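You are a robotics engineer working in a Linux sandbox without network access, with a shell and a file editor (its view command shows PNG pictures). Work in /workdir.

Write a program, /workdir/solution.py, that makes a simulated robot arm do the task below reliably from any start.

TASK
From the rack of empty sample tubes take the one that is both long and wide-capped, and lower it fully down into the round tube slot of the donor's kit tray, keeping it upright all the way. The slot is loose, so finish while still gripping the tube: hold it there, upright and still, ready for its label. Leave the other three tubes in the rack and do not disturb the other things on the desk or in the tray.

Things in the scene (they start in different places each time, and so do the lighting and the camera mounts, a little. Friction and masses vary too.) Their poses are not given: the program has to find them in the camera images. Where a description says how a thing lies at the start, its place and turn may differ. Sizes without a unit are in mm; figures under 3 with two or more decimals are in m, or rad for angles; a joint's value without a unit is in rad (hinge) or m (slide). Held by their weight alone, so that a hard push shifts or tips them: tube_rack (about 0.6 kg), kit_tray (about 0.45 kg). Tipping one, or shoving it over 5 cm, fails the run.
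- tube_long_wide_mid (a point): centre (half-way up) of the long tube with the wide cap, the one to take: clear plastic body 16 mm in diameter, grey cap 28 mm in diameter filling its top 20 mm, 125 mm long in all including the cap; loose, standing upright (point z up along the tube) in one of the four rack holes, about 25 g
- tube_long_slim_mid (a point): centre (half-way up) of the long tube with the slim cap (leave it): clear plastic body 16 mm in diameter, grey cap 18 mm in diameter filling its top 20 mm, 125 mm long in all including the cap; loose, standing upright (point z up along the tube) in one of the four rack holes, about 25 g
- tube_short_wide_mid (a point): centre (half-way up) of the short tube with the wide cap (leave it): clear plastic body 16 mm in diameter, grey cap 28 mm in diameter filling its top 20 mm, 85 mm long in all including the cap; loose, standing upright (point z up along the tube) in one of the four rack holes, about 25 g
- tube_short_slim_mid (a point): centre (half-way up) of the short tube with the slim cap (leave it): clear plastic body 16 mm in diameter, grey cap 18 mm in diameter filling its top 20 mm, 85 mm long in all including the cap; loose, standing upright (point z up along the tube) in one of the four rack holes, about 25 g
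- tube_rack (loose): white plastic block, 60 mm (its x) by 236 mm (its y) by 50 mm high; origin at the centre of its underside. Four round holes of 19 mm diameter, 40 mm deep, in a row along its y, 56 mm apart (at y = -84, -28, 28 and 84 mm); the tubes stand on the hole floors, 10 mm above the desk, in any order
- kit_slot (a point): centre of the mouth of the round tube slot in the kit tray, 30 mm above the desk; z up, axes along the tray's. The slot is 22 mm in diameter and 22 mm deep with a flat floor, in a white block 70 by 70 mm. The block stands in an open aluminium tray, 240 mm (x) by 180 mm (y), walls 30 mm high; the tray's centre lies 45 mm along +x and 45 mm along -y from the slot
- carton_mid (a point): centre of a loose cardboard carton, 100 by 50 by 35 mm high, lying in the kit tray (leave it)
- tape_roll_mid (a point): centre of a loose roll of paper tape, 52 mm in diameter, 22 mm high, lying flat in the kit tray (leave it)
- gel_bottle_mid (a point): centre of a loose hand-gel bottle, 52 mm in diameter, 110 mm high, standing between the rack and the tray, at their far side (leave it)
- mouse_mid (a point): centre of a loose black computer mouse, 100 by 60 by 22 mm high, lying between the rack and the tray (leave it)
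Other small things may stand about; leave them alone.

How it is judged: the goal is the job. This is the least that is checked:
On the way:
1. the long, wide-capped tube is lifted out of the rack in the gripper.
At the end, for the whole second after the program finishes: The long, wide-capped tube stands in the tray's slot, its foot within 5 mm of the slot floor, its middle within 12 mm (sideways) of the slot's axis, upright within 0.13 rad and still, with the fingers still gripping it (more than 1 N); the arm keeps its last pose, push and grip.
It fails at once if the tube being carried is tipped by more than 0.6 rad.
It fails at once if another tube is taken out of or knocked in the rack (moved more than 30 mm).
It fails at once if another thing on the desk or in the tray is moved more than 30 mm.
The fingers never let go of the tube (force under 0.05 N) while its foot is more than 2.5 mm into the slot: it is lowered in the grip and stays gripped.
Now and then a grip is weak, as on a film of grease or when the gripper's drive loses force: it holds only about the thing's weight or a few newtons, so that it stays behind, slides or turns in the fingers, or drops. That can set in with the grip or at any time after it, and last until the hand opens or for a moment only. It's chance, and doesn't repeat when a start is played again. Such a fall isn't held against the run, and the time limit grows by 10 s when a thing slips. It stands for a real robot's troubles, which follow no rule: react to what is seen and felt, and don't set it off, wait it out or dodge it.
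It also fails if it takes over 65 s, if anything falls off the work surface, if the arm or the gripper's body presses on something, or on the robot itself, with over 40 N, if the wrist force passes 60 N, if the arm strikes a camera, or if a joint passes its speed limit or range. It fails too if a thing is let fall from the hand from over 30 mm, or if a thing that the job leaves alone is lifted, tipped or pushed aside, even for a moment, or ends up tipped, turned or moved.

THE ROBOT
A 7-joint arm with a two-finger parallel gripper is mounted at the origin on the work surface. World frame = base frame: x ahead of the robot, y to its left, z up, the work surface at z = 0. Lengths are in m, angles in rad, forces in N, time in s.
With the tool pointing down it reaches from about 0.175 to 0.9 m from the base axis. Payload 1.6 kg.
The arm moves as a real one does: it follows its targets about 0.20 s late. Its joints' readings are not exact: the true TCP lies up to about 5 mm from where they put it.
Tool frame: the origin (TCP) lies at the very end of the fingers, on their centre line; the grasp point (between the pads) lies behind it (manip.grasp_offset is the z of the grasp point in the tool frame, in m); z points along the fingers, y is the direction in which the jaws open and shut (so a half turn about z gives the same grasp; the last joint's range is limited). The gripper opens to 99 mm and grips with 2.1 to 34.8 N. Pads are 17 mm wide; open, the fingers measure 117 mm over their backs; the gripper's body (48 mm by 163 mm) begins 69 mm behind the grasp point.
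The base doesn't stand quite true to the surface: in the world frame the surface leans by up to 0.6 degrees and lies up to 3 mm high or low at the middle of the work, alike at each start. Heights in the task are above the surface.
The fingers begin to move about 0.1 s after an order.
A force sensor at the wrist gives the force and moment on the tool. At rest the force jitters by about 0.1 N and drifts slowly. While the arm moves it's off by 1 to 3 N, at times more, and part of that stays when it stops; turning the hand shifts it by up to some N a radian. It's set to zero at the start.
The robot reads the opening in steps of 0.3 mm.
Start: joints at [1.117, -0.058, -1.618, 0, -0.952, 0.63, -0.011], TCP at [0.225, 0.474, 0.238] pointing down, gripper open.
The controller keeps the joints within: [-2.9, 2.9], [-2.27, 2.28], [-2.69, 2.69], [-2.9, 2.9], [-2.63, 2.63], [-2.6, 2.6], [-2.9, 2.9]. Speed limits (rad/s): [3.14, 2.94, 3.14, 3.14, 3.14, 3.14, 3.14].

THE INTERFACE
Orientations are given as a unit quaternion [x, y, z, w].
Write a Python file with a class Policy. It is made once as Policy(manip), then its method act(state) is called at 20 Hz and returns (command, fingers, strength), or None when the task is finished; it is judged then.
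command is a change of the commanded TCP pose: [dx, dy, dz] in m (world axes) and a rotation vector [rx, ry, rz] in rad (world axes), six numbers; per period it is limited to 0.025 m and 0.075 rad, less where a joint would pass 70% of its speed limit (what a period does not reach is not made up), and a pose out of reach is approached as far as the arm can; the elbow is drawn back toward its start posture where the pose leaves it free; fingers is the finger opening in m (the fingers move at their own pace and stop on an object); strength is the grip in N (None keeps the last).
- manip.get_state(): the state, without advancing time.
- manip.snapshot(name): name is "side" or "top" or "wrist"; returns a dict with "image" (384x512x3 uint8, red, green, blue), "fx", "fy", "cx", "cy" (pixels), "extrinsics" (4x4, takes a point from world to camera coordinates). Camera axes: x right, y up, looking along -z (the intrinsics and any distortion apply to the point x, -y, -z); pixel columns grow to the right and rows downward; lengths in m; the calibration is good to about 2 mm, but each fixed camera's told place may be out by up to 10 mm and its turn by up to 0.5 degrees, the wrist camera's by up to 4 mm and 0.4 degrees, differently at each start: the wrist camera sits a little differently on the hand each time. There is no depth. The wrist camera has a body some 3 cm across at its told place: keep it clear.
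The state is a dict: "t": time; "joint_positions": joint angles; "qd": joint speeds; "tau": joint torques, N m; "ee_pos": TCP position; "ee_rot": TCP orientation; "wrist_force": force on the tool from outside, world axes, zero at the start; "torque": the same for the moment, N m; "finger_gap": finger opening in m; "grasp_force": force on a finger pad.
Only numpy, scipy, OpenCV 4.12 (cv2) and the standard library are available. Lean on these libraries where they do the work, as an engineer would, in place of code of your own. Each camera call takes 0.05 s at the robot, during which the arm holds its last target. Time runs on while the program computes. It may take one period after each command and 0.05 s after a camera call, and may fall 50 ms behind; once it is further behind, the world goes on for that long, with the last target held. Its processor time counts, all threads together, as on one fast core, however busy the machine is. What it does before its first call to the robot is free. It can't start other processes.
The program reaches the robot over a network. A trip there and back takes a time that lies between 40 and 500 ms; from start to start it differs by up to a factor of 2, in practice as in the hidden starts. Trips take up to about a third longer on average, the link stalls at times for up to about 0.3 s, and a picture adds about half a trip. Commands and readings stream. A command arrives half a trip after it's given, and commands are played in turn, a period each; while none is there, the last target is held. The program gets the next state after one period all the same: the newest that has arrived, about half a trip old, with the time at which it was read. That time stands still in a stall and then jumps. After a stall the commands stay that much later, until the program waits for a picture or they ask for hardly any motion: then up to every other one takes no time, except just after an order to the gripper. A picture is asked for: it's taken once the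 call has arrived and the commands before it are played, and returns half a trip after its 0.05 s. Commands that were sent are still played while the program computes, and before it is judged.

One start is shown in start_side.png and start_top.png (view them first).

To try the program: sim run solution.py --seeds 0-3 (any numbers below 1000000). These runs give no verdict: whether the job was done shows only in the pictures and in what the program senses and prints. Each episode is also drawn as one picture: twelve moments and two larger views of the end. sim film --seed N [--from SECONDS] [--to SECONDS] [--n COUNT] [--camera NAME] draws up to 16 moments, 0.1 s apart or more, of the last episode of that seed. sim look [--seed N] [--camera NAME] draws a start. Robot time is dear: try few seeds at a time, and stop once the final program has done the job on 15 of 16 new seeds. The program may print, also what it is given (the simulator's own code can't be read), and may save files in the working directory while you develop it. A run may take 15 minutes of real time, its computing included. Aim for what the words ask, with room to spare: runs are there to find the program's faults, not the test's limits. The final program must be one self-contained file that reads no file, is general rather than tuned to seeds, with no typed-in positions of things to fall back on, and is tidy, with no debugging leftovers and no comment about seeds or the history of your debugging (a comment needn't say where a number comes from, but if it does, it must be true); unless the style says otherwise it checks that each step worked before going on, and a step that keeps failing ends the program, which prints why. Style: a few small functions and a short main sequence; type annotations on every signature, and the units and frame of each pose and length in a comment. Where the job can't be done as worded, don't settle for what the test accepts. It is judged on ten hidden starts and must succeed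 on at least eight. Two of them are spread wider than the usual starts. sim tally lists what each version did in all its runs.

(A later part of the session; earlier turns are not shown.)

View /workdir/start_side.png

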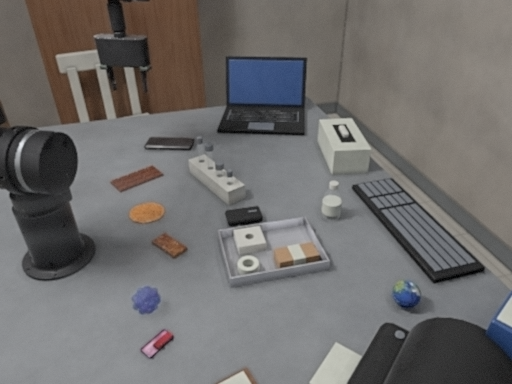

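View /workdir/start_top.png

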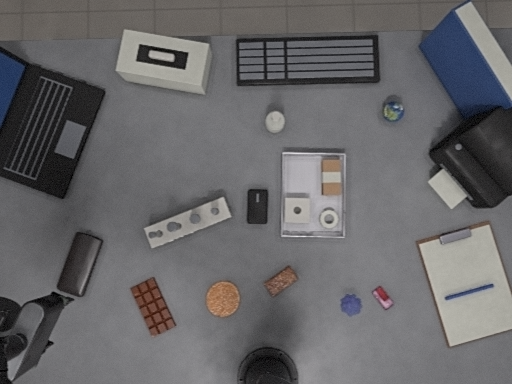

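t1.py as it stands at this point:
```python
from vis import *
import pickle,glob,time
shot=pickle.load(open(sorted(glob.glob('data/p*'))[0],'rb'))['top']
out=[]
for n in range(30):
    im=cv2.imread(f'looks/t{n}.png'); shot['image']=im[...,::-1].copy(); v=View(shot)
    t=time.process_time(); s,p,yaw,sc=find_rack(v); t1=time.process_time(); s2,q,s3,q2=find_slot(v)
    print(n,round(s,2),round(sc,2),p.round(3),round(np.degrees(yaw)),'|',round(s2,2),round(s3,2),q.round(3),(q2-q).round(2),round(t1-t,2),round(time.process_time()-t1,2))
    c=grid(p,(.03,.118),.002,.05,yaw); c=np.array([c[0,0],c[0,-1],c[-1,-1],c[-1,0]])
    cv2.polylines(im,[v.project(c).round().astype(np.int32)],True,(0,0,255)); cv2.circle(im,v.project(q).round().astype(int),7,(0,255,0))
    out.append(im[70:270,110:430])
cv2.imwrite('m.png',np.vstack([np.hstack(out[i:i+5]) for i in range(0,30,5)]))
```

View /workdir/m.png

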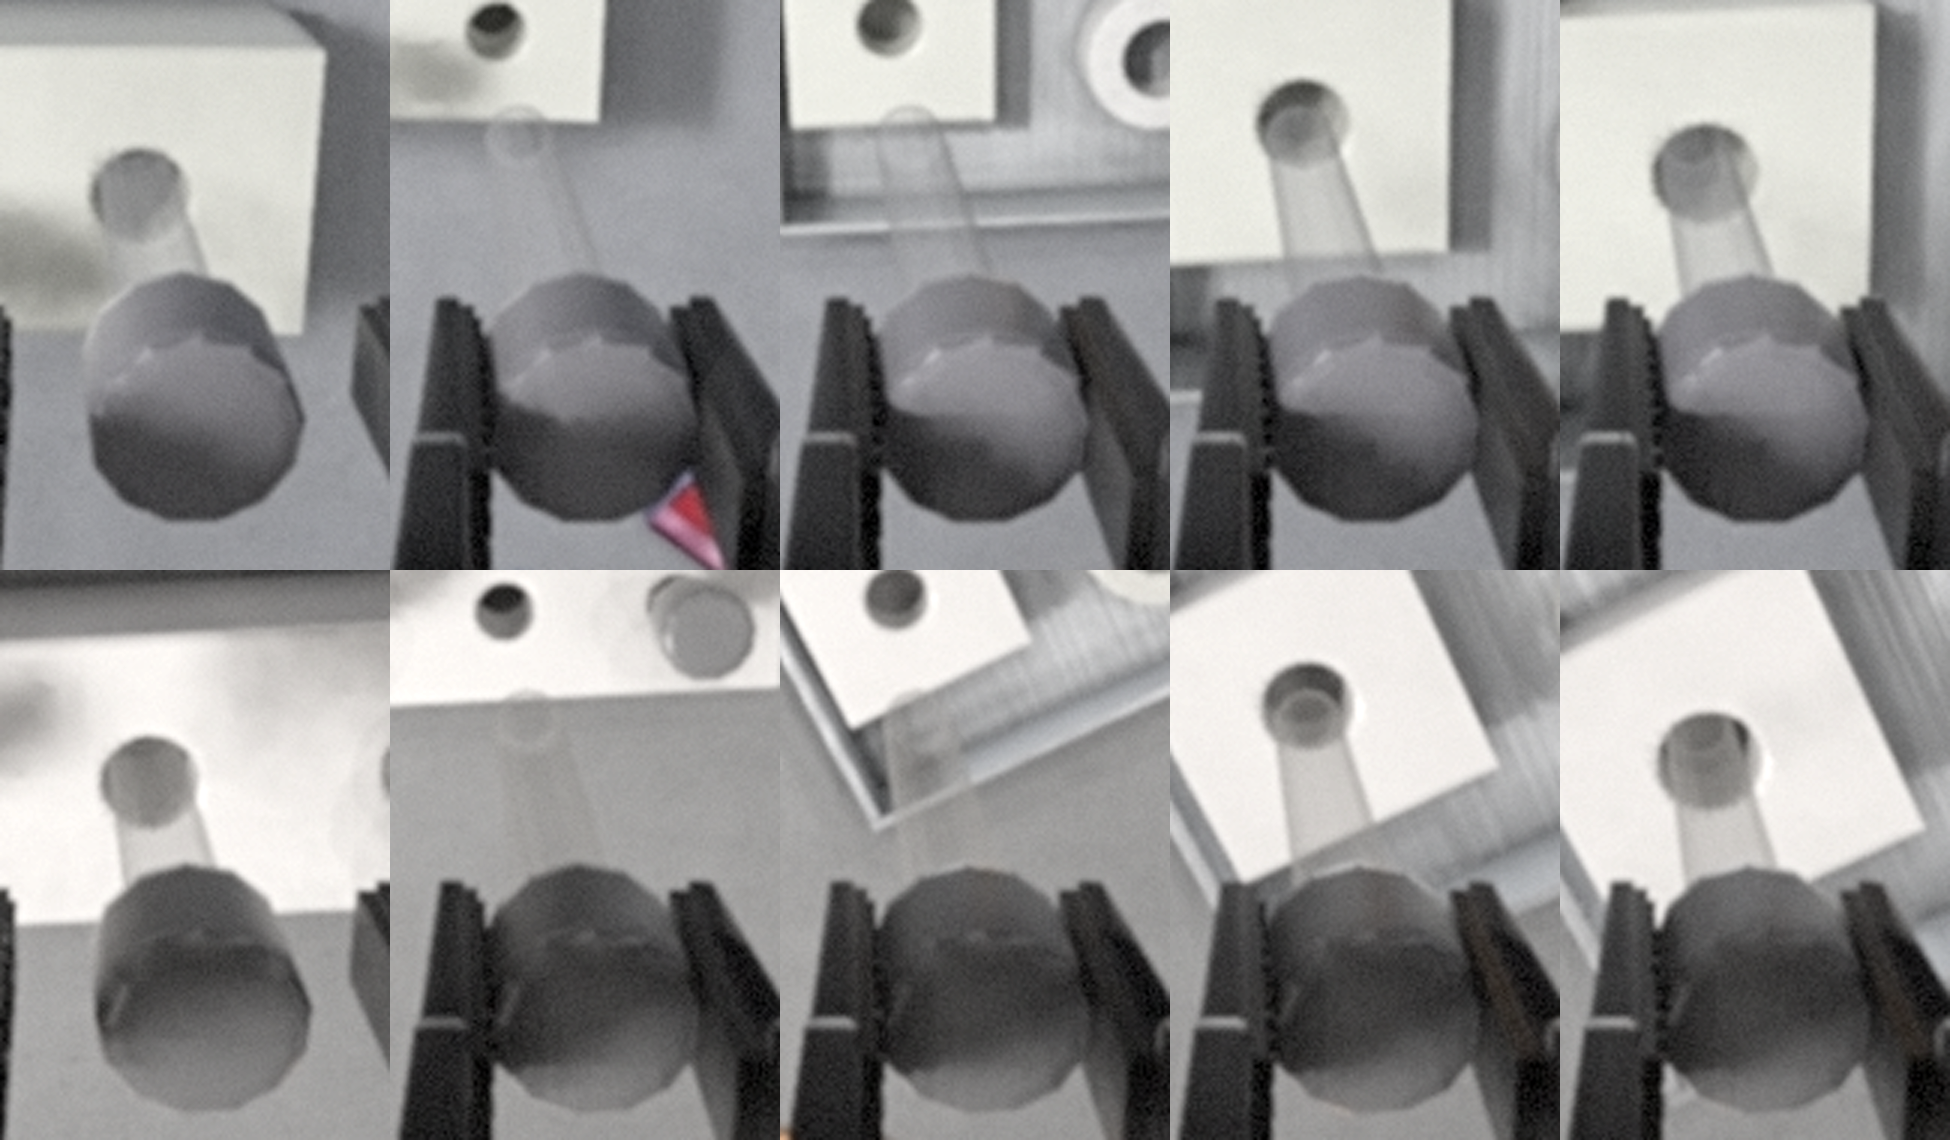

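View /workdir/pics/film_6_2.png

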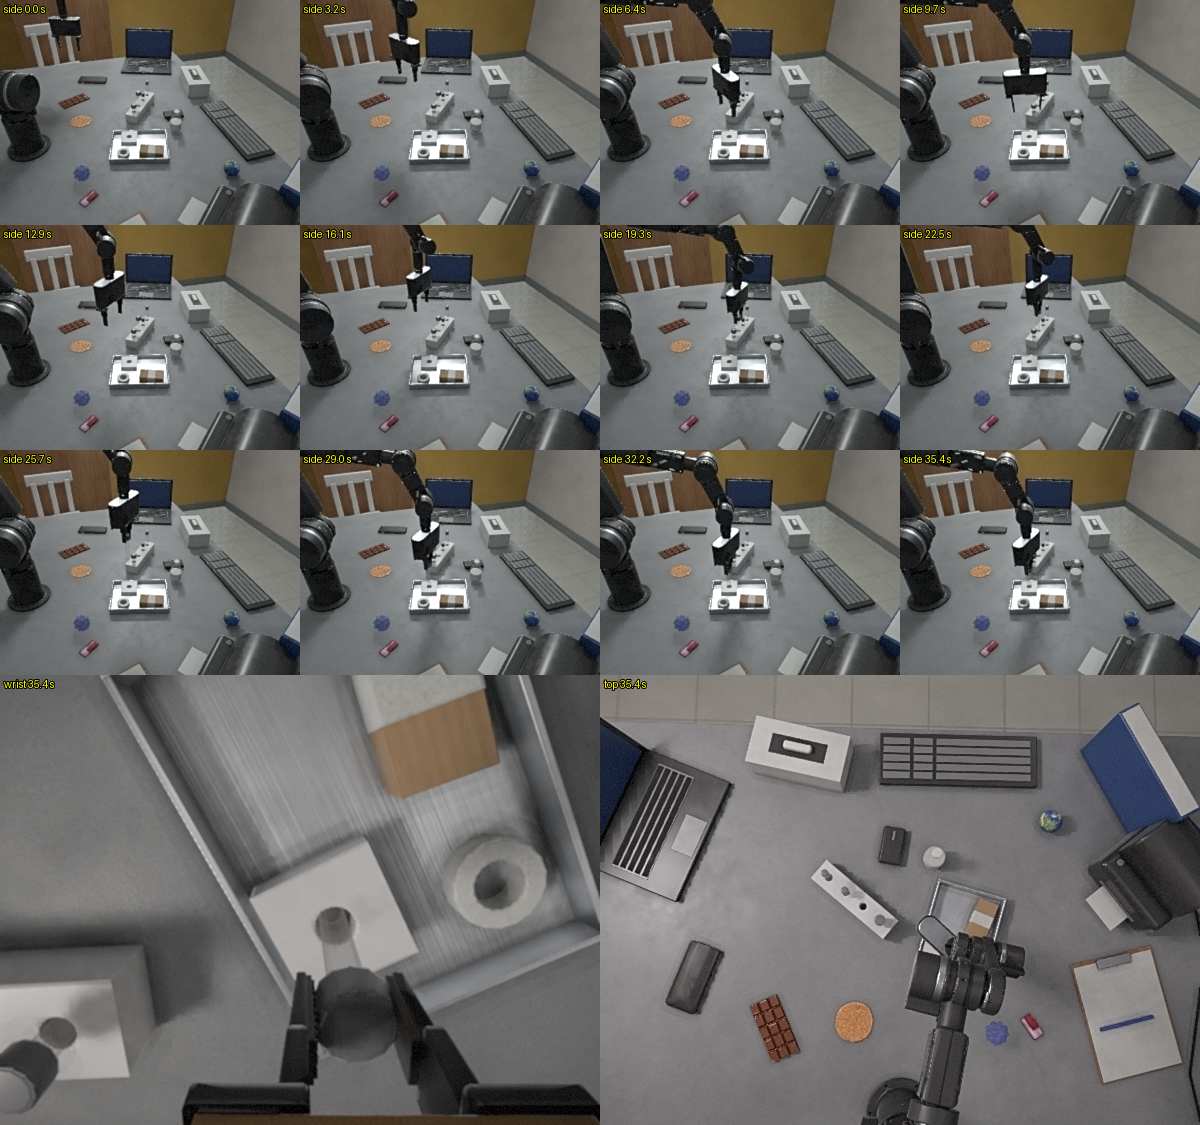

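```bash
cd /workdir; cat > solution.py <<'E'
"""Take the long, wide-capped tube from the rack and seat it in the kit tray's slot.

Lengths are in m, angles in rad, forces in N. Two frames are used:
  world: the robot's base frame, as its joint readings put it;
  hand:  origin at the TCP, z back up the fingers, y along the jaws' travel and
         x towards the wrist camera's side (the tool frame, half a turn about its y).
"""
from __future__ import annotations

from dataclasses import dataclass, replace
from typing import Any, Generator, Iterable, Sequence

import cv2
import numpy as np
from scipy import optimize
from scipy.spatial.transform import Rotation

Array = np.ndarray
Steps = Generator[Array, None, Any]  # yields one TCP command (world; m, rad) per period
Outline = tuple[Array, Array]        # edge points about a centre (m), unit normals to the brighter side

# Sizes of the things (m).
TUBE_LENGTH, SHORT_LENGTH, BODY_RADIUS = 0.125, 0.085, 0.008
CAP_HEIGHT, WIDE_RADIUS, SLIM_RADIUS = 0.020, 0.014, 0.009
RACK_HALF = (0.030, 0.118)                     # along the rack's x and y
RACK_HEIGHT, HOLE_DEPTH = 0.050, 0.040
HOLE_OFFSETS = (-0.084, -0.028, 0.028, 0.084)  # along the rack's y
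SLOT_HEIGHT, SLOT_RADIUS, SLOT_DEPTH = 0.030, 0.011, 0.022

PERIOD = 0.05         # s
WORK_CENTRE = np.array([0.5, 0.0, 0.0])  # m, world: middle of the part of the desk that is searched
TRAVEL_Z = 0.26       # m, world: TCP height for moving the empty hand about
CARRY_Z = 0.17        # m, world: height of the carried tube's foot, clear of tubes and bottle
GRIP_DEPTH = 0.029    # m, hand z: top of the gripped cap
WIDE_OPEN, AJAR = 0.099, 0.050  # m, finger openings
GRIP_FORCE = 30.0     # N
TOUCH_FORCE = 3.0     # N, rise of the upward wrist force that counts as contact
TRIES = 3
UP = np.array([0.0, 0.0, 1.0])


class Failure(Exception):
    """The job can't go on."""


class Slip(Exception):
    """The grip did not hold the tube."""


# ---------------------------------------------------------------- pictures

@dataclass(frozen=True)
class View:
    """A picture and the camera's pose in some frame (world unless said otherwise)."""
    shade: Array   # log of the brightness
    focal: Array   # px
    centre: Array  # px
    rot: Array     # turns the frame's axes into the camera's (x right, y down, z ahead)
    eye: Array     # m, the camera's place

    @staticmethod
    def of(shot: dict[str, Any]) -> View:
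        grey = cv2.cvtColor(shot["image"], cv2.COLOR_RGB2GRAY).astype(np.float32)
        pose = np.diag([1.0, -1.0, -1.0]) @ np.asarray(shot["extrinsics"])[:3]
        return View(np.log(grey + 8), np.array([shot["fx"], shot["fy"]]),
                    np.array([shot["cx"], shot["cy"]]), pose[:, :3], -pose[:, :3].T @ pose[:, 3])

    def remounted(self, error: Array) -> View:
        """Correct the pose by a shift (m) and a rotation vector (rad), both in camera axes."""
        return replace(self, eye=self.eye + error[:3] @ self.rot,
                       rot=Rotation.from_rotvec(error[3:]).as_matrix() @ self.rot)

    def project(self, points: Array) -> Array:
        """Pixels of points (m, the view's frame)."""
        local = (points - self.eye) @ self.rot.T
        return local[..., :2] / local[..., 2:] * self.focal + self.centre

    def sample(self, points: Array) -> Array:
        """Log brightness at a rows x columns array of points (m, the view's frame)."""
        return cv2.remap(self.shade, self.project(points).astype(np.float32), None,
                         cv2.INTER_LINEAR, borderMode=cv2.BORDER_REPLICATE)


def turn(yaw: float, pitch: float = 0.0) -> Rotation:
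    """Rotation by yaw about z, then by pitch about the turned y (rad)."""
    return Rotation.from_euler("ZY", [yaw, pitch])


def grid(centre: Array, half: Sequence[float], step: float, yaw: float = 0.0) -> Array:
    """Level grid of points (m, the centre's frame); rows run along its x, turned by yaw (rad)."""
    xs, ys = (np.arange(-round(h / step), round(h / step) + 1) * step for h in half)
    x_axis, y_axis, _ = turn(yaw).as_matrix().T
    return centre + xs[:, None, None] * x_axis + ys[None, :, None] * y_axis


def dark_arc(radius: float, middle: float = 0.0, half: float = np.pi) -> Outline:
    """Rim of a dark level disc (radius in m) within half (rad) of the bearing middle (rad)."""
    angles = middle + np.linspace(-half, half, 40)
    normals = np.column_stack([np.cos(angles), np.sin(angles), np.zeros_like(angles)])
    return normals * radius, normals


def rack_outline(yaw: float) -> Outline:
    """Edges of the rack's white top about its centre (m, world axes), for a yaw in rad."""
    x, y = RACK_HALF
    edges = [((s * x, t * y, 0), (-s, 0, 0)) for s in (-1, 1) for t in np.linspace(-0.9, 0.9, 18)]
    edges += [((t * x, s * y, 0), (0, -s, 0)) for s in (-1, 1) for t in np.linspace(-0.9, 0.9, 10)]
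    points, normals = zip(*edges)
    return turn(yaw).apply(points), turn(yaw).apply(normals)


def edge_steps(view: View, centres: Array, outline: Outline, span: float) -> Array:
    """Step in log brightness over +-span (m) across each outline point, a row for each centre (m)."""
    points, normals = outline
    places = centres.reshape(-1, 1, 3) + points
    return view.sample(places + span * normals) - view.sample(places - span * normals)


def support(steps: Array, full: float = 0.3) -> Array:
    """How well each row of steps bears out an edge, 0 to 1; steps over `full` count no more."""
    return np.sqrt(np.clip(steps / full, 0, 1)).mean(axis=-1)


def fit_outline(view: View, guess: Array, outlines: Iterable[Outline], reach: Sequence[float],
                full: float = 0.3) -> tuple[Array, int, float]:
    """Best centre (m, the view's frame) level with guess and within reach (m, x and y) of it,
    the index of the outline that fits best there, and its support."""
    step = max(0.001, min(reach) / 14)
    coarse = grid(guess, reach, step).reshape(-1, 3)
    fits = []
    for index, outline in enumerate(outlines):
        near = coarse[support(edge_steps(view, coarse, outline, step), full).argmax()]
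        fine = grid(near, (step, step), step / 5).reshape(-1, 3)
        scores = support(edge_steps(view, fine, outline, 0.0006), full)
        fits.append((fine[scores.argmax()], index, float(scores.max())))
    return max(fits, key=lambda fit: fit[2])


def spot_slot(top: View) -> Array:
    """Rough slot mouth (m, world) in the overhead picture: a dark dot on a plain bright patch."""
    step = 0.002
    places = grid(WORK_CENTRE + SLOT_HEIGHT * UP, (0.36, 0.56), step)
    plan = top.sample(places)
    radius = np.linalg.norm(grid(np.zeros(3), (0.032, 0.032), step), axis=-1)
    ring, dot = ((radius > 0.016) & (radius < 0.032)).astype(np.uint8), radius < 0.008
    smooth = cv2.GaussianBlur(plan, (0, 0), 1)
    low, high = cv2.erode(smooth, ring), cv2.dilate(smooth, ring)
    dullness = np.maximum(np.median(top.shade) + 0.1 - low, 0)
    score = low - cv2.filter2D(plan, -1, dot / dot.sum()) - 2 * (high - low) - 3 * dullness
    if score.max() < 0.1:
        raise Failure("the tray's slot is not in the overhead picture")
    return places.reshape(-1, 3)[score.argmax()]


def spot_rack(top: View, slot: Array) -> tuple[Array, float]:
    """Rough centre of the rack's top (m, world) and its yaw (rad) in the overhead picture:
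    a bar brighter than the desk on all sides, with a darker middle line, away from the slot."""
    top = replace(top, shade=np.maximum(top.shade, np.median(top.shade)))
    found = []
    for yaw in np.radians(np.arange(-90, 90, 4)):
        places = grid(WORK_CENTRE + RACK_HEIGHT * UP, (0.56, 0.56), 0.004, yaw)
        plan = top.sample(places)  # the sizes and shifts below are in its 4 mm cells
        along, across = cv2.blur(plan, (29, 2)), cv2.blur(plan, (2, 13))
        halves = [np.roll(along, shift, 1) for shift in (-14, 14)]
        edges = [np.roll(h, 6 * s, 0) - np.roll(h, 10 * s, 0) for h in halves for s in (-1, 1)]
        edges += [np.roll(across, 28 * s, 1) - np.roll(across, 32 * s, 1) for s in (-1, 1)]
        holes = np.min([(np.roll(h, 6, 0) + np.roll(h, -6, 0)) / 2 - h for h in halves], axis=0)
        score = np.minimum(edges, 0.35).mean(0) + np.min(edges, 0) + 2 * np.minimum(holes - 0.08, 0)
        score[np.linalg.norm(places - slot, axis=-1) < 0.12] = 0
        found.append((score.max(), places.reshape(-1, 3)[score.argmax()], yaw))
    score, centre, yaw = max(found, key=lambda item: item[0])
    if score < 0.15:
        raise Failure("the rack is not in the overhead picture")
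    return centre, yaw


def calibrate(views: Sequence[View], sightings: Sequence[Array]) -> tuple[Array, Array]:
    """The slot mouth (m, world) and the wrist camera's mounting error (see View.remounted)
    that best explain where each view saw the mouth (m, world)."""
    pixels = np.array([view.project(point) for view, point in zip(views, sightings)])
    prior = np.r_[sightings[0], np.zeros(6)]
    spread = np.array([1, 1, 0.01] + [0.0025] * 3 + [0.004] * 3)

    def misfit(x: Array) -> Array:
        return np.ravel([view.remounted(x[3:]).project(x[:3]) for view in views] - pixels)

    best = optimize.least_squares(lambda x: np.r_[misfit(x) / 0.3, (x - prior) / spread],
                                  prior, x_scale=0.001).x
    if np.abs(misfit(best)).max() > 2.0:
        raise Failure("the wrist camera's views of the slot disagree")
    return best[:3], best[3:]


def rank_holes(view: View, holes: Array) -> Array:
    """The rack's hole mouths (m, world), the likeliest to hold the long, wide-capped tube first."""
    kinds = [(length - HOLE_DEPTH, radius) for length in (TUBE_LENGTH, SHORT_LENGTH)
             for radius in (WIDE_RADIUS, SLIM_RADIUS)]
    scores = np.array([[fit_outline(view, hole + rise * UP, [dark_arc(radius)], (0.002, 0.002))[2]
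                        for hole in holes] for rise, radius in kinds])
    return holes[np.argsort(scores[1:].max(axis=0) - scores[0])]


def held_cap_height(view: View) -> float:
    """Height (m, hand) of the held cap's top, from the two ends of its silhouette (hand view)."""
    bearing = np.arctan2(view.eye[1], view.eye[0])
    heights = np.arange(0.0, GRIP_DEPTH + 0.015, 0.00025)
    tops = heights[:, None] * UP
    far = edge_steps(view, tops, dark_arc(WIDE_RADIUS - 0.0004, bearing + np.pi, 0.8), 0.0006)
    near = edge_steps(view, tops - CAP_HEIGHT * UP, dark_arc(WIDE_RADIUS - 0.0004, bearing, 0.8), 0.0006)
    return float(heights[(support(np.abs(far)) * support(np.abs(near))).argmax()])


def held_foot(view: View, expected: Array) -> Array | None:
    """Centre (m, hand) of the held tube's foot near `expected`, seen against white (hand view)."""
    rim, normals = dark_arc(BODY_RADIUS, np.arctan2(view.eye[1], view.eye[0]), np.pi / 2)
    rises = np.linspace(0.002, 0.030, 12)[:, None] * UP
    outline = (np.vstack([rim, rim[0] + rises, rim[-1] + rises]),
               np.vstack([normals, np.repeat(normals[[0, -1]], len(rises), axis=0)]))
    foot, _, score = fit_outline(view, expected, [outline], (0.018, 0.004), full=0.12)
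    return foot if score > 0.5 else None


# ---------------------------------------------------------------- the arm

class Arm:
    """Keeps the commanded pose and the newest readings; its motions are generators of commands."""

    def __init__(self, manip: Any) -> None:
        self.manip = manip
        self.state = manip.get_state()
        self.place = np.array(self.state["ee_pos"])  # m, world: commanded TCP
        hand = Rotation.from_quat(self.state["ee_rot"]) * turn(0, np.pi)
        self.angles = hand.as_euler("ZYX")[:2]       # rad: commanded yaw and pitch of the hand
        self.opening = WIDE_OPEN
        self.holding = False
        self.mount_error = np.zeros(6)               # see View.remounted
        view = View.of(manip.snapshot("wrist"))
        self.camera = replace(view, rot=view.rot @ hand.as_matrix(),  # told pose in the hand frame
                              eye=hand.inv().apply(view.eye - self.place))

    def look(self) -> View:
        """A wrist picture, posed in the world frame."""
        return View.of(self.manip.snapshot("wrist")).remounted(self.mount_error)

    def look_in_hand(self) -> View:
        """A wrist picture, posed in the hand frame."""
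        return replace(self.camera, shade=self.look().shade).remounted(self.mount_error)

    def grips_cap(self) -> bool:
        return abs(self.state["finger_gap"] - 2 * WIDE_RADIUS) < 0.003

    def step(self, place: Array, angles: Array) -> Steps:
        """Command the TCP place (m, world) and the hand's yaw and pitch (rad) for one period."""
        command = np.r_[place - self.place, (turn(*angles) * turn(*self.angles).inv()).as_rotvec()]
        self.place, self.angles = place, angles
        yield command
        if self.holding and self.state["finger_gap"] < 2 * WIDE_RADIUS - 0.005:
            raise Slip("the tube left the fingers")

    def pause(self, seconds: float) -> Steps:
        for _ in range(round(seconds / PERIOD)):
            yield from self.step(self.place, self.angles)

    def move(self, place: Array, angles: Sequence[float] | None = None, speed: float = 0.4,
             settle: float = 0.45) -> Steps:
        """Move straight to place (m, world) and yaw and pitch (rad), at most at speed (m/s),
        then rest for settle (s)."""
        start, start_angles = self.place, self.angles
        shift = place - start
        swing = np.zeros(2) if angles is None else np.asarray(angles) - start_angles
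        distance = np.linalg.norm(shift)
        seconds = np.pi / 2 * max(distance / speed, np.linalg.norm(swing) / 1.3, np.sqrt(distance / 0.6))
        for phase in np.linspace(0, np.pi, int(seconds / PERIOD) + 3)[1:]:
            share = (1 - np.cos(phase)) / 2
            yield from self.step(start + share * shift, start_angles + share * swing)
        yield from self.pause(settle)

    def rise_to(self, z: float) -> Steps:
        """Move the TCP straight up to the height z (m, world), unless it is above it."""
        if self.place[2] < z:
            yield from self.move(np.r_[self.place[:2], z], speed=0.25, settle=0.1)

    def arrive(self) -> Steps:
        """Wait until the readings show the TCP at its commanded place."""
        for _ in range(40):
            if np.linalg.norm(self.state["ee_pos"] - self.place) < 0.0015:
                return
            yield from self.pause(PERIOD)
        raise Failure("the arm did not get to where it was sent")

    def feel_down(self, z: float, lead: float) -> Steps:
        """Lower the TCP to z (m, world), never commanding more than lead (m) past the newest
        reading, which bounds the push however late that is. Returns whether it touched first."""
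        rest = self.state["wrist_force"][2]
        for _ in range(200):
            height = self.state["ee_pos"][2]
            if self.state["wrist_force"][2] - rest > TOUCH_FORCE:
                yield from self.move(np.r_[self.place[:2], height - 0.0002])
                return True
            if height < z + 0.001:
                return False
            target = np.clip(max(height - lead, z), self.place[2] - 0.001, self.place[2])
            yield from self.step(np.r_[self.place[:2], target], self.angles)
        raise Failure("the arm stalled on its way down")

    def fingers(self, opening: float) -> Steps:
        """Order a finger opening (m) and wait until the fingers have got there or squeeze."""
        self.opening, self.holding = opening, False
        for _ in range(40):
            yield from self.pause(PERIOD)
            there = abs(self.state["finger_gap"] - opening) < 0.002
            if there or (opening == 0 and self.state["grasp_force"] > 0.8 * GRIP_FORCE):
                return


# ---------------------------------------------------------------- the job

def measure_slot(arm: Arm, slot: Array) -> Steps:
    """Return the slot mouth (m, world), given roughly. Turning the hand above it also
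    calibrates the wrist camera against the hand's axis; a sidestep gives the height."""
    bearing = np.arctan2(slot[1], slot[0])
    views, sightings = [], []
    # Hand yaw about the slot's bearing (rad); TCP offset from the slot (m, hand axes).
    for yaw, offset in ((0.9, (0, 0, 0.23)), (0.9, (0, 0, 0.15)), (-0.9, (0, 0, 0.15)), (-0.9, (0, 0.09, 0.15))):
        yield from arm.move(slot + turn(bearing + yaw).apply(offset), (bearing + yaw, 0))
        view = arm.look()
        reach = 0.012 if views else 0.035
        seen, _, score = fit_outline(view, slot, [dark_arc(SLOT_RADIUS)], (reach, reach))
        if score < 0.55:
            raise Failure("the wrist camera does not see the slot")
        views.append(view)
        sightings.append(seen)
        slot = sightings[0]
    slot, arm.mount_error = calibrate(views, sightings)
    return slot


def look_down_on(arm: Arm, point: Array, z: float, yaw: float) -> Steps:
    """Return a world view from straight above point (m, world), the TCP at height z (m, world)."""
    yield from arm.move(np.r_[(point - turn(yaw).apply(arm.camera.eye))[:2], z], (yaw, 0))
    return arm.look()


def measure_rack(arm: Arm, rack: Array, yaw: float) -> Steps:
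    """Return the rack's hole mouths (m, world), likeliest first, and its yaw (rad),
    given the centre of its top (m, world) and its yaw roughly."""
    view = yield from look_down_on(arm, rack, TRAVEL_Z, yaw)
    for reach, sweep in ((0.035, 0.12), (0.003, 0.025)):  # m, rad
        yaws = yaw + np.linspace(-sweep, sweep, 9)
        rack, index, _ = fit_outline(view, rack, map(rack_outline, yaws), (reach, reach))
        yaw = yaws[index]
    points, normals = rack_outline(yaw)
    scales = np.linspace(0.965, 1.035, 21)
    rack, index, score = fit_outline(view, rack, [(s * points, normals) for s in scales], (0.004, 0.004))
    if score < 0.5:
        raise Failure("the wrist camera does not see the rack")
    rack = view.eye + (rack - view.eye) / scales[index]  # its apparent size gives its distance
    return rank_holes(view, rack + turn(yaw).apply([(0, y, 0) for y in HOLE_OFFSETS])), yaw


def find_cap(arm: Arm, holes: Array, yaw: float) -> Steps:
    """Return the centre of the wanted cap's top (m, world). From close above, that cap looks
    larger than any other, being both wide and near the camera."""
    radii = WIDE_RADIUS * np.arange(0.5, 1.1, 0.025)
    for hole in holes:
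        cap = hole + (TUBE_LENGTH - HOLE_DEPTH) * UP
        view = yield from look_down_on(arm, cap, cap[2] + 0.04, yaw)
        cap, index, score = fit_outline(view, cap, map(dark_arc, radii), (0.007, 0.007))
        if score > 0.5 and radii[index] > 0.89 * WIDE_RADIUS:
            return cap
    raise Failure("the long, wide-capped tube is not in the rack")


def take_tube(arm: Arm, cap: Array) -> Steps:
    """Grip the cap (top centre; m, world) and check the grip while the foot is still in its hole.
    Returns the height (m, hand) at which held_cap_height sees the freshly gripped cap."""
    trial_lift = 0.018
    arm.opening = AJAR
    yield from arm.move(cap + 0.015 * UP, settle=0.2)
    yield from arm.move(cap - GRIP_DEPTH * UP, speed=0.08, settle=0)
    yield from arm.arrive()
    yield from arm.fingers(0.0)
    if not arm.grips_cap() or arm.state["grasp_force"] < 0.5 * GRIP_FORCE:
        raise Slip("the fingers did not close firmly on the cap")
    arm.holding = True
    gripped = held_cap_height(arm.look_in_hand())
    yield from arm.move(arm.place + trial_lift * UP, settle=0.3)
    slide = gripped - held_cap_height(arm.look_in_hand())
    if slide > 0.002:
        yield from arm.move(arm.place - max(trial_lift - slide, 0) * UP)
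        raise Slip(f"the tube slid {slide * 1000:.0f} mm on being lifted")
    return gripped


def foot_in_hand(view: View, gripped: float) -> Array:
    """Where the foot hangs (m, hand) if the tube is in line with the fingers, allowing for any
    slide since the cap was seen at the height `gripped` (m, hand)."""
    return (GRIP_DEPTH - TUBE_LENGTH + held_cap_height(view) - gripped) * UP


def line_up(arm: Arm, slot: Array, yaw: float, gripped: float) -> Steps:
    """Look at the foot against the white block, then bring the tube upright to just above the
    slot mouth (m, world). Returns the foot's place (m, hand)."""
    hover = 0.04  # m, foot above the block
    foot = (GRIP_DEPTH - TUBE_LENGTH) * UP
    sight = foot - arm.camera.eye
    backdrop = foot - sight * hover / sight[2]  # m, hand: the point of the block behind the foot
    post = slot + turn(yaw).apply(np.array([0, 0.022, 0]) - backdrop)
    yield from arm.move(np.r_[post[:2], arm.place[2]], (yaw, 0), settle=0)
    yield from arm.move(post)
    view = arm.look_in_hand()
    foot = held_foot(view, foot_in_hand(view, gripped))
    if foot is None:
        raise Failure("the tube's foot can't be seen below the fingers")
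    pitch = np.arcsin(foot[0] / (TUBE_LENGTH - CAP_HEIGHT / 2))
    yield from arm.move(slot + 0.006 * UP - turn(yaw, pitch).apply(foot), (yaw, pitch), speed=0.1, settle=0.2)
    yield from arm.arrive()
    return foot


def seat_tube(arm: Arm, slot: Array, yaw: float, gripped: float) -> Steps:
    """Lower the held tube until its foot rests on the floor of the slot (mouth; m, world)."""
    for _ in range(TRIES):
        foot = yield from line_up(arm, slot, yaw, gripped)
        mouth = slot[2] - foot[2]  # m, world: TCP height with the foot at the mouth
        if not (yield from arm.feel_down(mouth - SLOT_DEPTH + 0.005, lead=0.004)):
            yield from arm.feel_down(mouth - SLOT_DEPTH - 0.007, lead=0.002)
        foot = foot_in_hand(arm.look_in_hand(), gripped)
        yield from arm.pause(0.2)
        depth = slot[2] - arm.state["ee_pos"][2] - foot[2]
        if depth > SLOT_DEPTH - 0.006:
            if arm.state["grasp_force"] < 1.5:
                raise Failure("the tube is in the slot, but the grip has lost its force")
            print(f"The tube is seated, {depth * 1000:.1f} mm deep.")
            return
        print(f"The tube stopped {depth * 1000:.1f} mm into the slot; lining it up again.")
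        yield from arm.rise_to(slot[2] + 0.02 - foot[2])
    raise Failure("the tube does not go down into the slot")


def job(arm: Arm) -> Steps:
    top = View.of(arm.manip.snapshot("top"))
    slot = spot_slot(top)
    rack, yaw = spot_rack(top, slot)
    slot = yield from measure_slot(arm, slot)
    holes, yaw = yield from measure_rack(arm, rack, yaw)
    for _ in range(TRIES):
        cap = yield from find_cap(arm, holes, yaw)
        try:
            gripped = yield from take_tube(arm, cap)
            yield from arm.rise_to(CARRY_Z + TUBE_LENGTH - GRIP_DEPTH)
            yield from seat_tube(arm, slot, yaw, gripped)
            return
        except Slip as slip:
            print(f"Slip: {slip}.")
            yield from arm.fingers(AJAR)
            yield from arm.rise_to(cap[2] + 0.04)
    raise Failure("the grip failed every time")


class Policy:
    def __init__(self, manip: Any) -> None:
        self.arm = Arm(manip)
        self.steps = job(self.arm)

    def act(self, state: dict[str, Any]) -> tuple[Array, float, float] | None:
        self.arm.state = state
        try:
            return next(self.steps), self.arm.opening, GRIP_FORCE
        except StopIteration:
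            return None
        except Failure as failure:
            print(f"Stopped: {failure}.")
            return None
E
cat > rec_tail.py <<'E'

# ---- development recorder
import pickle, time, os
np.set_printoptions(precision=4,suppress=True)
_REC={'log':[]}
def _wrap(name,fmt):
    f=globals()[name]
    def g(*a,**k):
        r=f(*a,**k); print('  ',round(_REC['log'][-1][0]['t'],1),name,fmt(r)); return r
    globals()[name]=g
_wrap('calibrate',lambda r:(r[0],(r[1]*1e3).round(1)))
_wrap('held_cap_height',lambda r:round(r*1e3,1))
_wrap('held_foot',lambda r:None if r is None else (r*1e3).round(1))
_fo=fit_outline
def fit_outline(view,guess,outlines,reach,full=.3):
    r=_fo(view,guess,outlines,reach,full)
    if reach[0]!=.002: _REC.setdefault('fits',[]).append(f'{r[1]}/{r[2]:.2f}/{np.linalg.norm(r[0]-guess)*1e3:.0f}')
    return r
class _M:
    def __init__(s,m): s.m=m; s.n=0
    def get_state(s): return s.m.get_state()
    def snapshot(s,c):
        r=s.m.snapshot(c); st=s.m.get_state(); _REC[f"{s.n} t={st['t']:.1f}"]=dict(r,st=st); s.n+=1; return r
_P=Policy
class Policy(_P):
    def __init__(s,m): super().__init__(_M(m))
    def act(s,st):
        _REC['log'].append((st,s.arm.place.copy(),s.arm.holding))
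        r=super().act(st)
        if r is None:
            _REC['mount']=s.arm.mount_error; c=s.arm.camera; _REC['cam']=(c.rot,c.eye)
            n=f"data/s{time.time():.0f}_{os.urandom(2).hex()}.pkl"; pickle.dump(_REC,open(n,'wb'))
            h=[(x['grasp_force'],x['finger_gap']) for x,_,k in _REC['log'] if k]
            print('  fits',*_REC['fits']); print('  ',n,'F',st['wrist_force'].round(1),'grip min',np.min(h,0) if h else None,'end',round(st['grasp_force'],1))
        return r
E
cat > t3.py <<'E'
from solution import *
import pickle,glob,time
np.set_printoptions(precision=2,suppress=True)
for f in sorted(glob.glob('data/r*')):
    d=pickle.load(open(f,'rb'))
    for k in('around','grip','lift1','lift2','over','mouth','in','end'):
        v=View.of(d[k]); st=d[k]['st']; hand=Rotation.from_quat(st['ee_rot'])*turn(0,np.pi)
        v=replace(v,rot=v.rot@hand.as_matrix(),eye=hand.inv().apply(v.eye-st['ee_pos'])).remounted(d['mount'])
        print(k,held_cap_height(v)*1e3,v.eye*1e3,held_foot(v,np.array([0,0,-.097])))
shot=pickle.load(open(sorted(glob.glob('data/p*'))[0],'rb'))['top']
for n in range(30):
    shot['image']=cv2.imread(f'looks/t{n}.png')[...,::-1].copy(); v=View.of(shot); t=time.process_time(); s=spot_slot(v); print(n,s,spot_rack(v,s),round(time.process_time()-t,2))
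E
python t3.py
```

```text
around 25.25 [ 79.19  17.68 149.31] [-0.01 -0.   -0.1 ]
grip 25.500000000000004 [ 79.15  17.68 149.05] [-0.01 -0.   -0.1 ]
lift1 25.500000000000004 [ 79.12  17.68 148.98] [-0.   0.  -0.1]
lift2 25.25 [ 79.12  17.69 148.58] None
over 26.000000000000004 [ 79.16  17.48 149.15] [-0.   0.  -0.1]
mouth 25.25 [ 79.22  17.71 149.45] [ 0.01  0.   -0.1 ]
in 25.500000000000004 [ 79.14  17.66 149.09] [-0.   0.  -0.1]
end 25.750000000000004 [ 79.13  17.67 149.05] [-0.  -0.  -0.1]
around 25.0 [ 82.41  19.06 149.45] [-0.01 -0.   -0.1 ]
grip 25.25 [ 82.38  19.09 149.36] [-0.01 -0.   -0.1 ]
lift1 25.25 [ 82.34  19.05 149.28] [-0.   0.  -0.1]
lift2 25.0 [ 82.37  19.05 148.95] [-0.   0.  -0.1]
over 24.75 [ 82.36  19.3  149.24] [-0.  -0.  -0.1]
mouth 25.0 [ 82.45  19.09 149.63] [ 0.01  0.   -0.1 ]
in 25.0 [ 82.4   19.08 149.44] [ 0.  -0.  -0.1]
end 25.25 [ 82.39  19.08 149.37] [-0.01 -0.   -0.1 ]
0 [ 0.46 -0.09  0.03] (array([0.44, 0.23, 0.05]), np.float64(0.3839724354387525)) 1.44
1 [0.58 0.33 0.03] (array([ 0.53, -0.13,  0.05]), np.float64(0.10471975511965978)) 0.68
2 [ 0.41 -0.07  0.03] (array([0.54, 0.14, 0.05]), np.float64(-0.7330382858376184)) 0.79
3 [0.54 0.18 0.03] (array([ 0.49, -0.22,  0.05]), np.float64(-0.3141592653589793)) 0.73
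4 [ 0.48 -0.1   0.03] (array([0.53, 0.31, 0.05]), np.float64(0.24434609527920614)) 0.65
5 [0.52 0.4  0.03] (array([ 0.51, -0.26,  0.05]), np.float64(-0.6632251157578453)) 0.67
6 [ 0.52 -0.25  0.03] (array([0.44, 0.16, 0.05]), np.float64(0.03490658503988659)) 0.67
7 [0.6  0.21 0.03] (array([ 0.42, -0.18,  0.05]), np.float64(-0.24434609527920614)) 0.91
8 [ 0.48 -0.15  0.03] (array([0.6 , 0.2 , 0.05]), np.float64(-0.03490658503988659)) 0.8
9 [0.55 0.18 0.03] (array([ 0.52, -0.24,  0.05]), np.float64(0.10471975511965978)) 0.86
10 [ 0.41 -0.22  0.03] (array([0.64, 0.18, 0.05]), np.float64(-0.24434609527920614)) 0.61
11 [ 0.42 -0.18  0.03] (array([0.5 , 0.24, 0.05]), np.float64(-0.5934119456780721)) 0.7
12 [0.51 0.39 0.03] (array([ 0.55, -0.15,  0.05]), np.float64(-0.10471975511965978)) 0.67
13 [0.53 0.23 0.03] (array([ 0.57, -0.12,  0.05]), np.float64(0.03490658503988659)) 1.0
14 [0.45 0.19 0.03] (array([ 0.61, -0.14,  0.05]), np.float64(0.3839724354387525)) 0.67
15 [ 0.63 -0.11  0.03] (array([0.47, 0.28, 0.05]), np.float64(-0.17453292519943295)) 1.1
16 [0.55 0.3  0.03] (array([ 0.66, -0.17,  0.05]), np.float64(0.03490658503988659)) 0.8
17 [ 0.48 -0.12  0.03] (array([0.51, 0.14, 0.05]), np.float64(-0.03490658503988659)) 0.73
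18 [0.48 0.22 0.03] (array([ 0.53, -0.27,  0.05]), np.float64(-0.8028514559173916)) 1.07
19 [0.57 0.2  0.03] (array([ 0.52, -0.27,  0.05]), np.float64(-0.8028514559173916)) 0.74
20 [0.43 0.24 0.03] (array([ 0.59, -0.29,  0.05]), np.float64(0.24434609527920614)) 0.73
21 [ 0.4  -0.06  0.03] (array([0.64, 0.18, 0.05]), np.float64(-0.24434609527920614)) 0.76
22 [0.53 0.27 0.03] (array([ 0.57, -0.19,  0.05]), np.float64(-0.10471975511965978)) 0.69
23 [ 0.52 -0.17  0.03] (array([0.66, 0.18, 0.05]), np.float64(-0.6632251157578453)) 0.77
24 [0.46 0.15 0.03] (array([ 0.64, -0.14,  0.05]), np.float64(-0.03490658503988659)) 0.95
25 [ 0.46 -0.23  0.03] (array([0.48, 0.12, 0.05]), np.float64(-0.17453292519943295)) 0.98
26 [ 0.6  -0.1   0.03] (array([0.63, 0.24, 0.05]), np.float64(-0.10471975511965978)) 0.72
27 [0.6  0.34 0.03] (array([ 0.69, -0.09,  0.05]), np.float64(0.10471975511965978)) 0.67
28 [ 0.52 -0.07  0.03] (array([0.59, 0.33, 0.05]), np.float64(0.24434609527920614)) 0.97
29 [ 0.45 -0.26  0.03] (array([0.54, 0.28, 0.05]), np.float64(-0.3141592653589793)) 0.87
```

```bash
cd /workdir; cat solution.py rec_tail.py > dev.py; sim run dev.py --seeds 4-9
```

```text
seed 4: ran (31.88 s, 0.71 s of it while the program computed)
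  peaks (forces smoothed over 0.04 s; joint_speed as a share of its limit): {'wrist_N': 10.79, 'joint_speed': 0.4}
  printed:
       10.4 calibrate (array([ 0.496 , -0.0949,  0.0257]), array([-0.3,  1.2,  0.1, -2.2, -0.5, -1.3]))
       17.8 held_cap_height 27.0
       18.8 held_cap_height 27.0
       23.3 held_cap_height 27.0
       23.3 held_foot [ -0.4   0.8 -96. ]
       29.8 held_cap_height 28.8
    The tube is seated, 18.7 mm deep.
      fits 0/0.91/7 0/0.95/1 0/0.93/2 0/0.93/2 5/0.78/1 3/0.78/0 11/0.78/0 18/0.97/1 0/0.88/1
       data/s1799217624_9926.pkl F [-0.8  1.1  6.3] grip min [29.9932  0.0271] end 30.0
seed 5: ran (28.93 s, 0.53 s of it while the program computed)
  peaks (forces smoothed over 0.04 s; joint_speed as a share of its limit): {'wrist_N': 12.35, 'joint_speed': 0.4}
  printed:
       8.8 calibrate (array([0.5143, 0.3823, 0.0314]), array([-1.6,  2.7,  0.9, -0.1, -1. ,  1. ]))
       17.1 held_cap_height 27.0
       18.1 held_cap_height 27.0
       23.1 held_cap_height 43.8
       23.1 held_foot [  3.4   1.8 -79.2]
       26.9 held_cap_height 27.0
    The tube is seated, 21.0 mm deep.
      fits 0/0.83/5 0/0.86/0 0/0.93/4 0/0.85/5 3/0.77/2 5/0.81/0 8/0.83/0 18/1.00/1 0/0.81/4
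       data/s1799217619_2141.pkl F [ 0.3 -1.3  5.4] grip min [29.9878  0.0271] end 30.0
seed 6: ran (32.19 s, 1.01 s of it while the program computed)
  peaks (forces smoothed over 0.04 s; joint_speed as a share of its limit): {'wrist_N': 8.17, 'joint_speed': 0.4}
  printed:
       11.4 calibrate (array([ 0.5434, -0.2624,  0.0305]), array([-1. ,  0.1,  0.1, -1. ,  0.2,  0.1]))
       18.9 held_cap_height 26.0
       20.0 held_cap_height 26.0
       23.9 held_cap_height 26.2
       23.9 held_foot [  0.2   0.6 -95.8]
       30.1 held_cap_height 26.0
    The tube is seated, 19.8 mm deep.
      fits 0/0.95/6 0/0.99/0 0/0.99/2 0/0.99/2 4/0.71/6 3/0.72/0 14/0.79/2 18/0.98/1 0/0.83/1
       data/s1799217619_7898.pkl F [-0.5  0.7  6.6] grip min [29.9889  0.0271] end 30.0
seed 7: ran (31.8 s, 0.71 s of it while the program computed)
  peaks (forces smoothed over 0.04 s; joint_speed as a share of its limit): {'wrist_N': 8.13, 'joint_speed': 0.4}
  printed:
       9.8 calibrate (array([0.5965, 0.2254, 0.032 ]), array([ 0.4, -0.4,  0. , -2. , -0.2, -2.3]))
       17.6 held_cap_height 27.5
       18.7 held_cap_height 27.5
       23.0 held_cap_height 27.0
       23.0 held_foot [ -1.2   0.6 -96.5]
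       29.7 held_cap_height 27.5
    The tube is seated, 20.6 mm deep.
      fits 0/0.87/5 0/0.90/0 0/0.87/3 0/0.86/2 3/0.84/5 4/0.85/0 10/0.85/0 18/0.99/1 0/0.94/1
       data/s1799217622_cd14.pkl F [-0.6 -0.7  6.2] grip min [29.993   0.0271] end 30.0
seed 8: ran (30.19 s, 0.37 s of it while the program computed)
  peaks (forces smoothed over 0.04 s; joint_speed as a share of its limit): {'wrist_N': 8.7, 'joint_speed': 0.4}
  printed:
       10.2 calibrate (array([ 0.4914, -0.1685,  0.0307]), array([ 0.6, -0.7, -0.2,  0. , -0.2,  2.9]))
       17.2 held_cap_height 25.5
       18.2 held_cap_height 25.5
       21.9 held_cap_height 25.5
       21.9 held_foot [ -0.2   1.  -96. ]
       28.1 held_cap_height 25.2
    The tube is seated, 21.3 mm deep.
      fits 0/0.96/12 0/1.00/0 0/0.92/2 0/0.98/2 4/0.75/12 4/0.76/0 13/0.82/0 17/1.00/1 0/0.98/1
       data/s1799217680_7375.pkl F [-0.5  1.5  5.8] grip min [29.9899  0.0271] end 30.0
seed 9: ran (28.32 s, 0.25 s of it while the program computed)
  peaks (forces smoothed over 0.04 s; joint_speed as a share of its limit): {'wrist_N': 7.62, 'joint_speed': 0.4}
  printed:
       8.7 calibrate (array([0.5528, 0.1724, 0.0329]), array([-1.7,  0.7,  0.4, -0.2,  1.4,  0.2]))
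       15.8 held_cap_height 25.8
       16.7 held_cap_height 25.8
       21.3 held_cap_height 25.0
       21.3 held_foot [ -0.4   0.8 -96.8]
       26.5 held_cap_height 25.8
    The tube is seated, 19.3 mm deep.
      fits 0/0.81/11 0/0.84/0 0/0.95/4 0/0.90/5 4/0.74/10 4/0.74/0 11/0.74/0 18/0.79/1 0/0.84/1
       data/s1799217676_2735.pkl F [-0.9 -0.6  6.1] grip min [29.9874  0.0271] end 30.0
seed 4 drawn, picture: /workdir/pics/film_12_4.png
seed 5 drawn, picture: /workdir/pics/film_12_5.png
seed 6 drawn, picture: /workdir/pics/film_12_6.png
seed 7 drawn, picture: /workdir/pics/film_12_7.png
seed 8 drawn, picture: /workdir/pics/film_12_8.png
seed 9 drawn, picture: /workdir/pics/film_12_9.png
6 run
```

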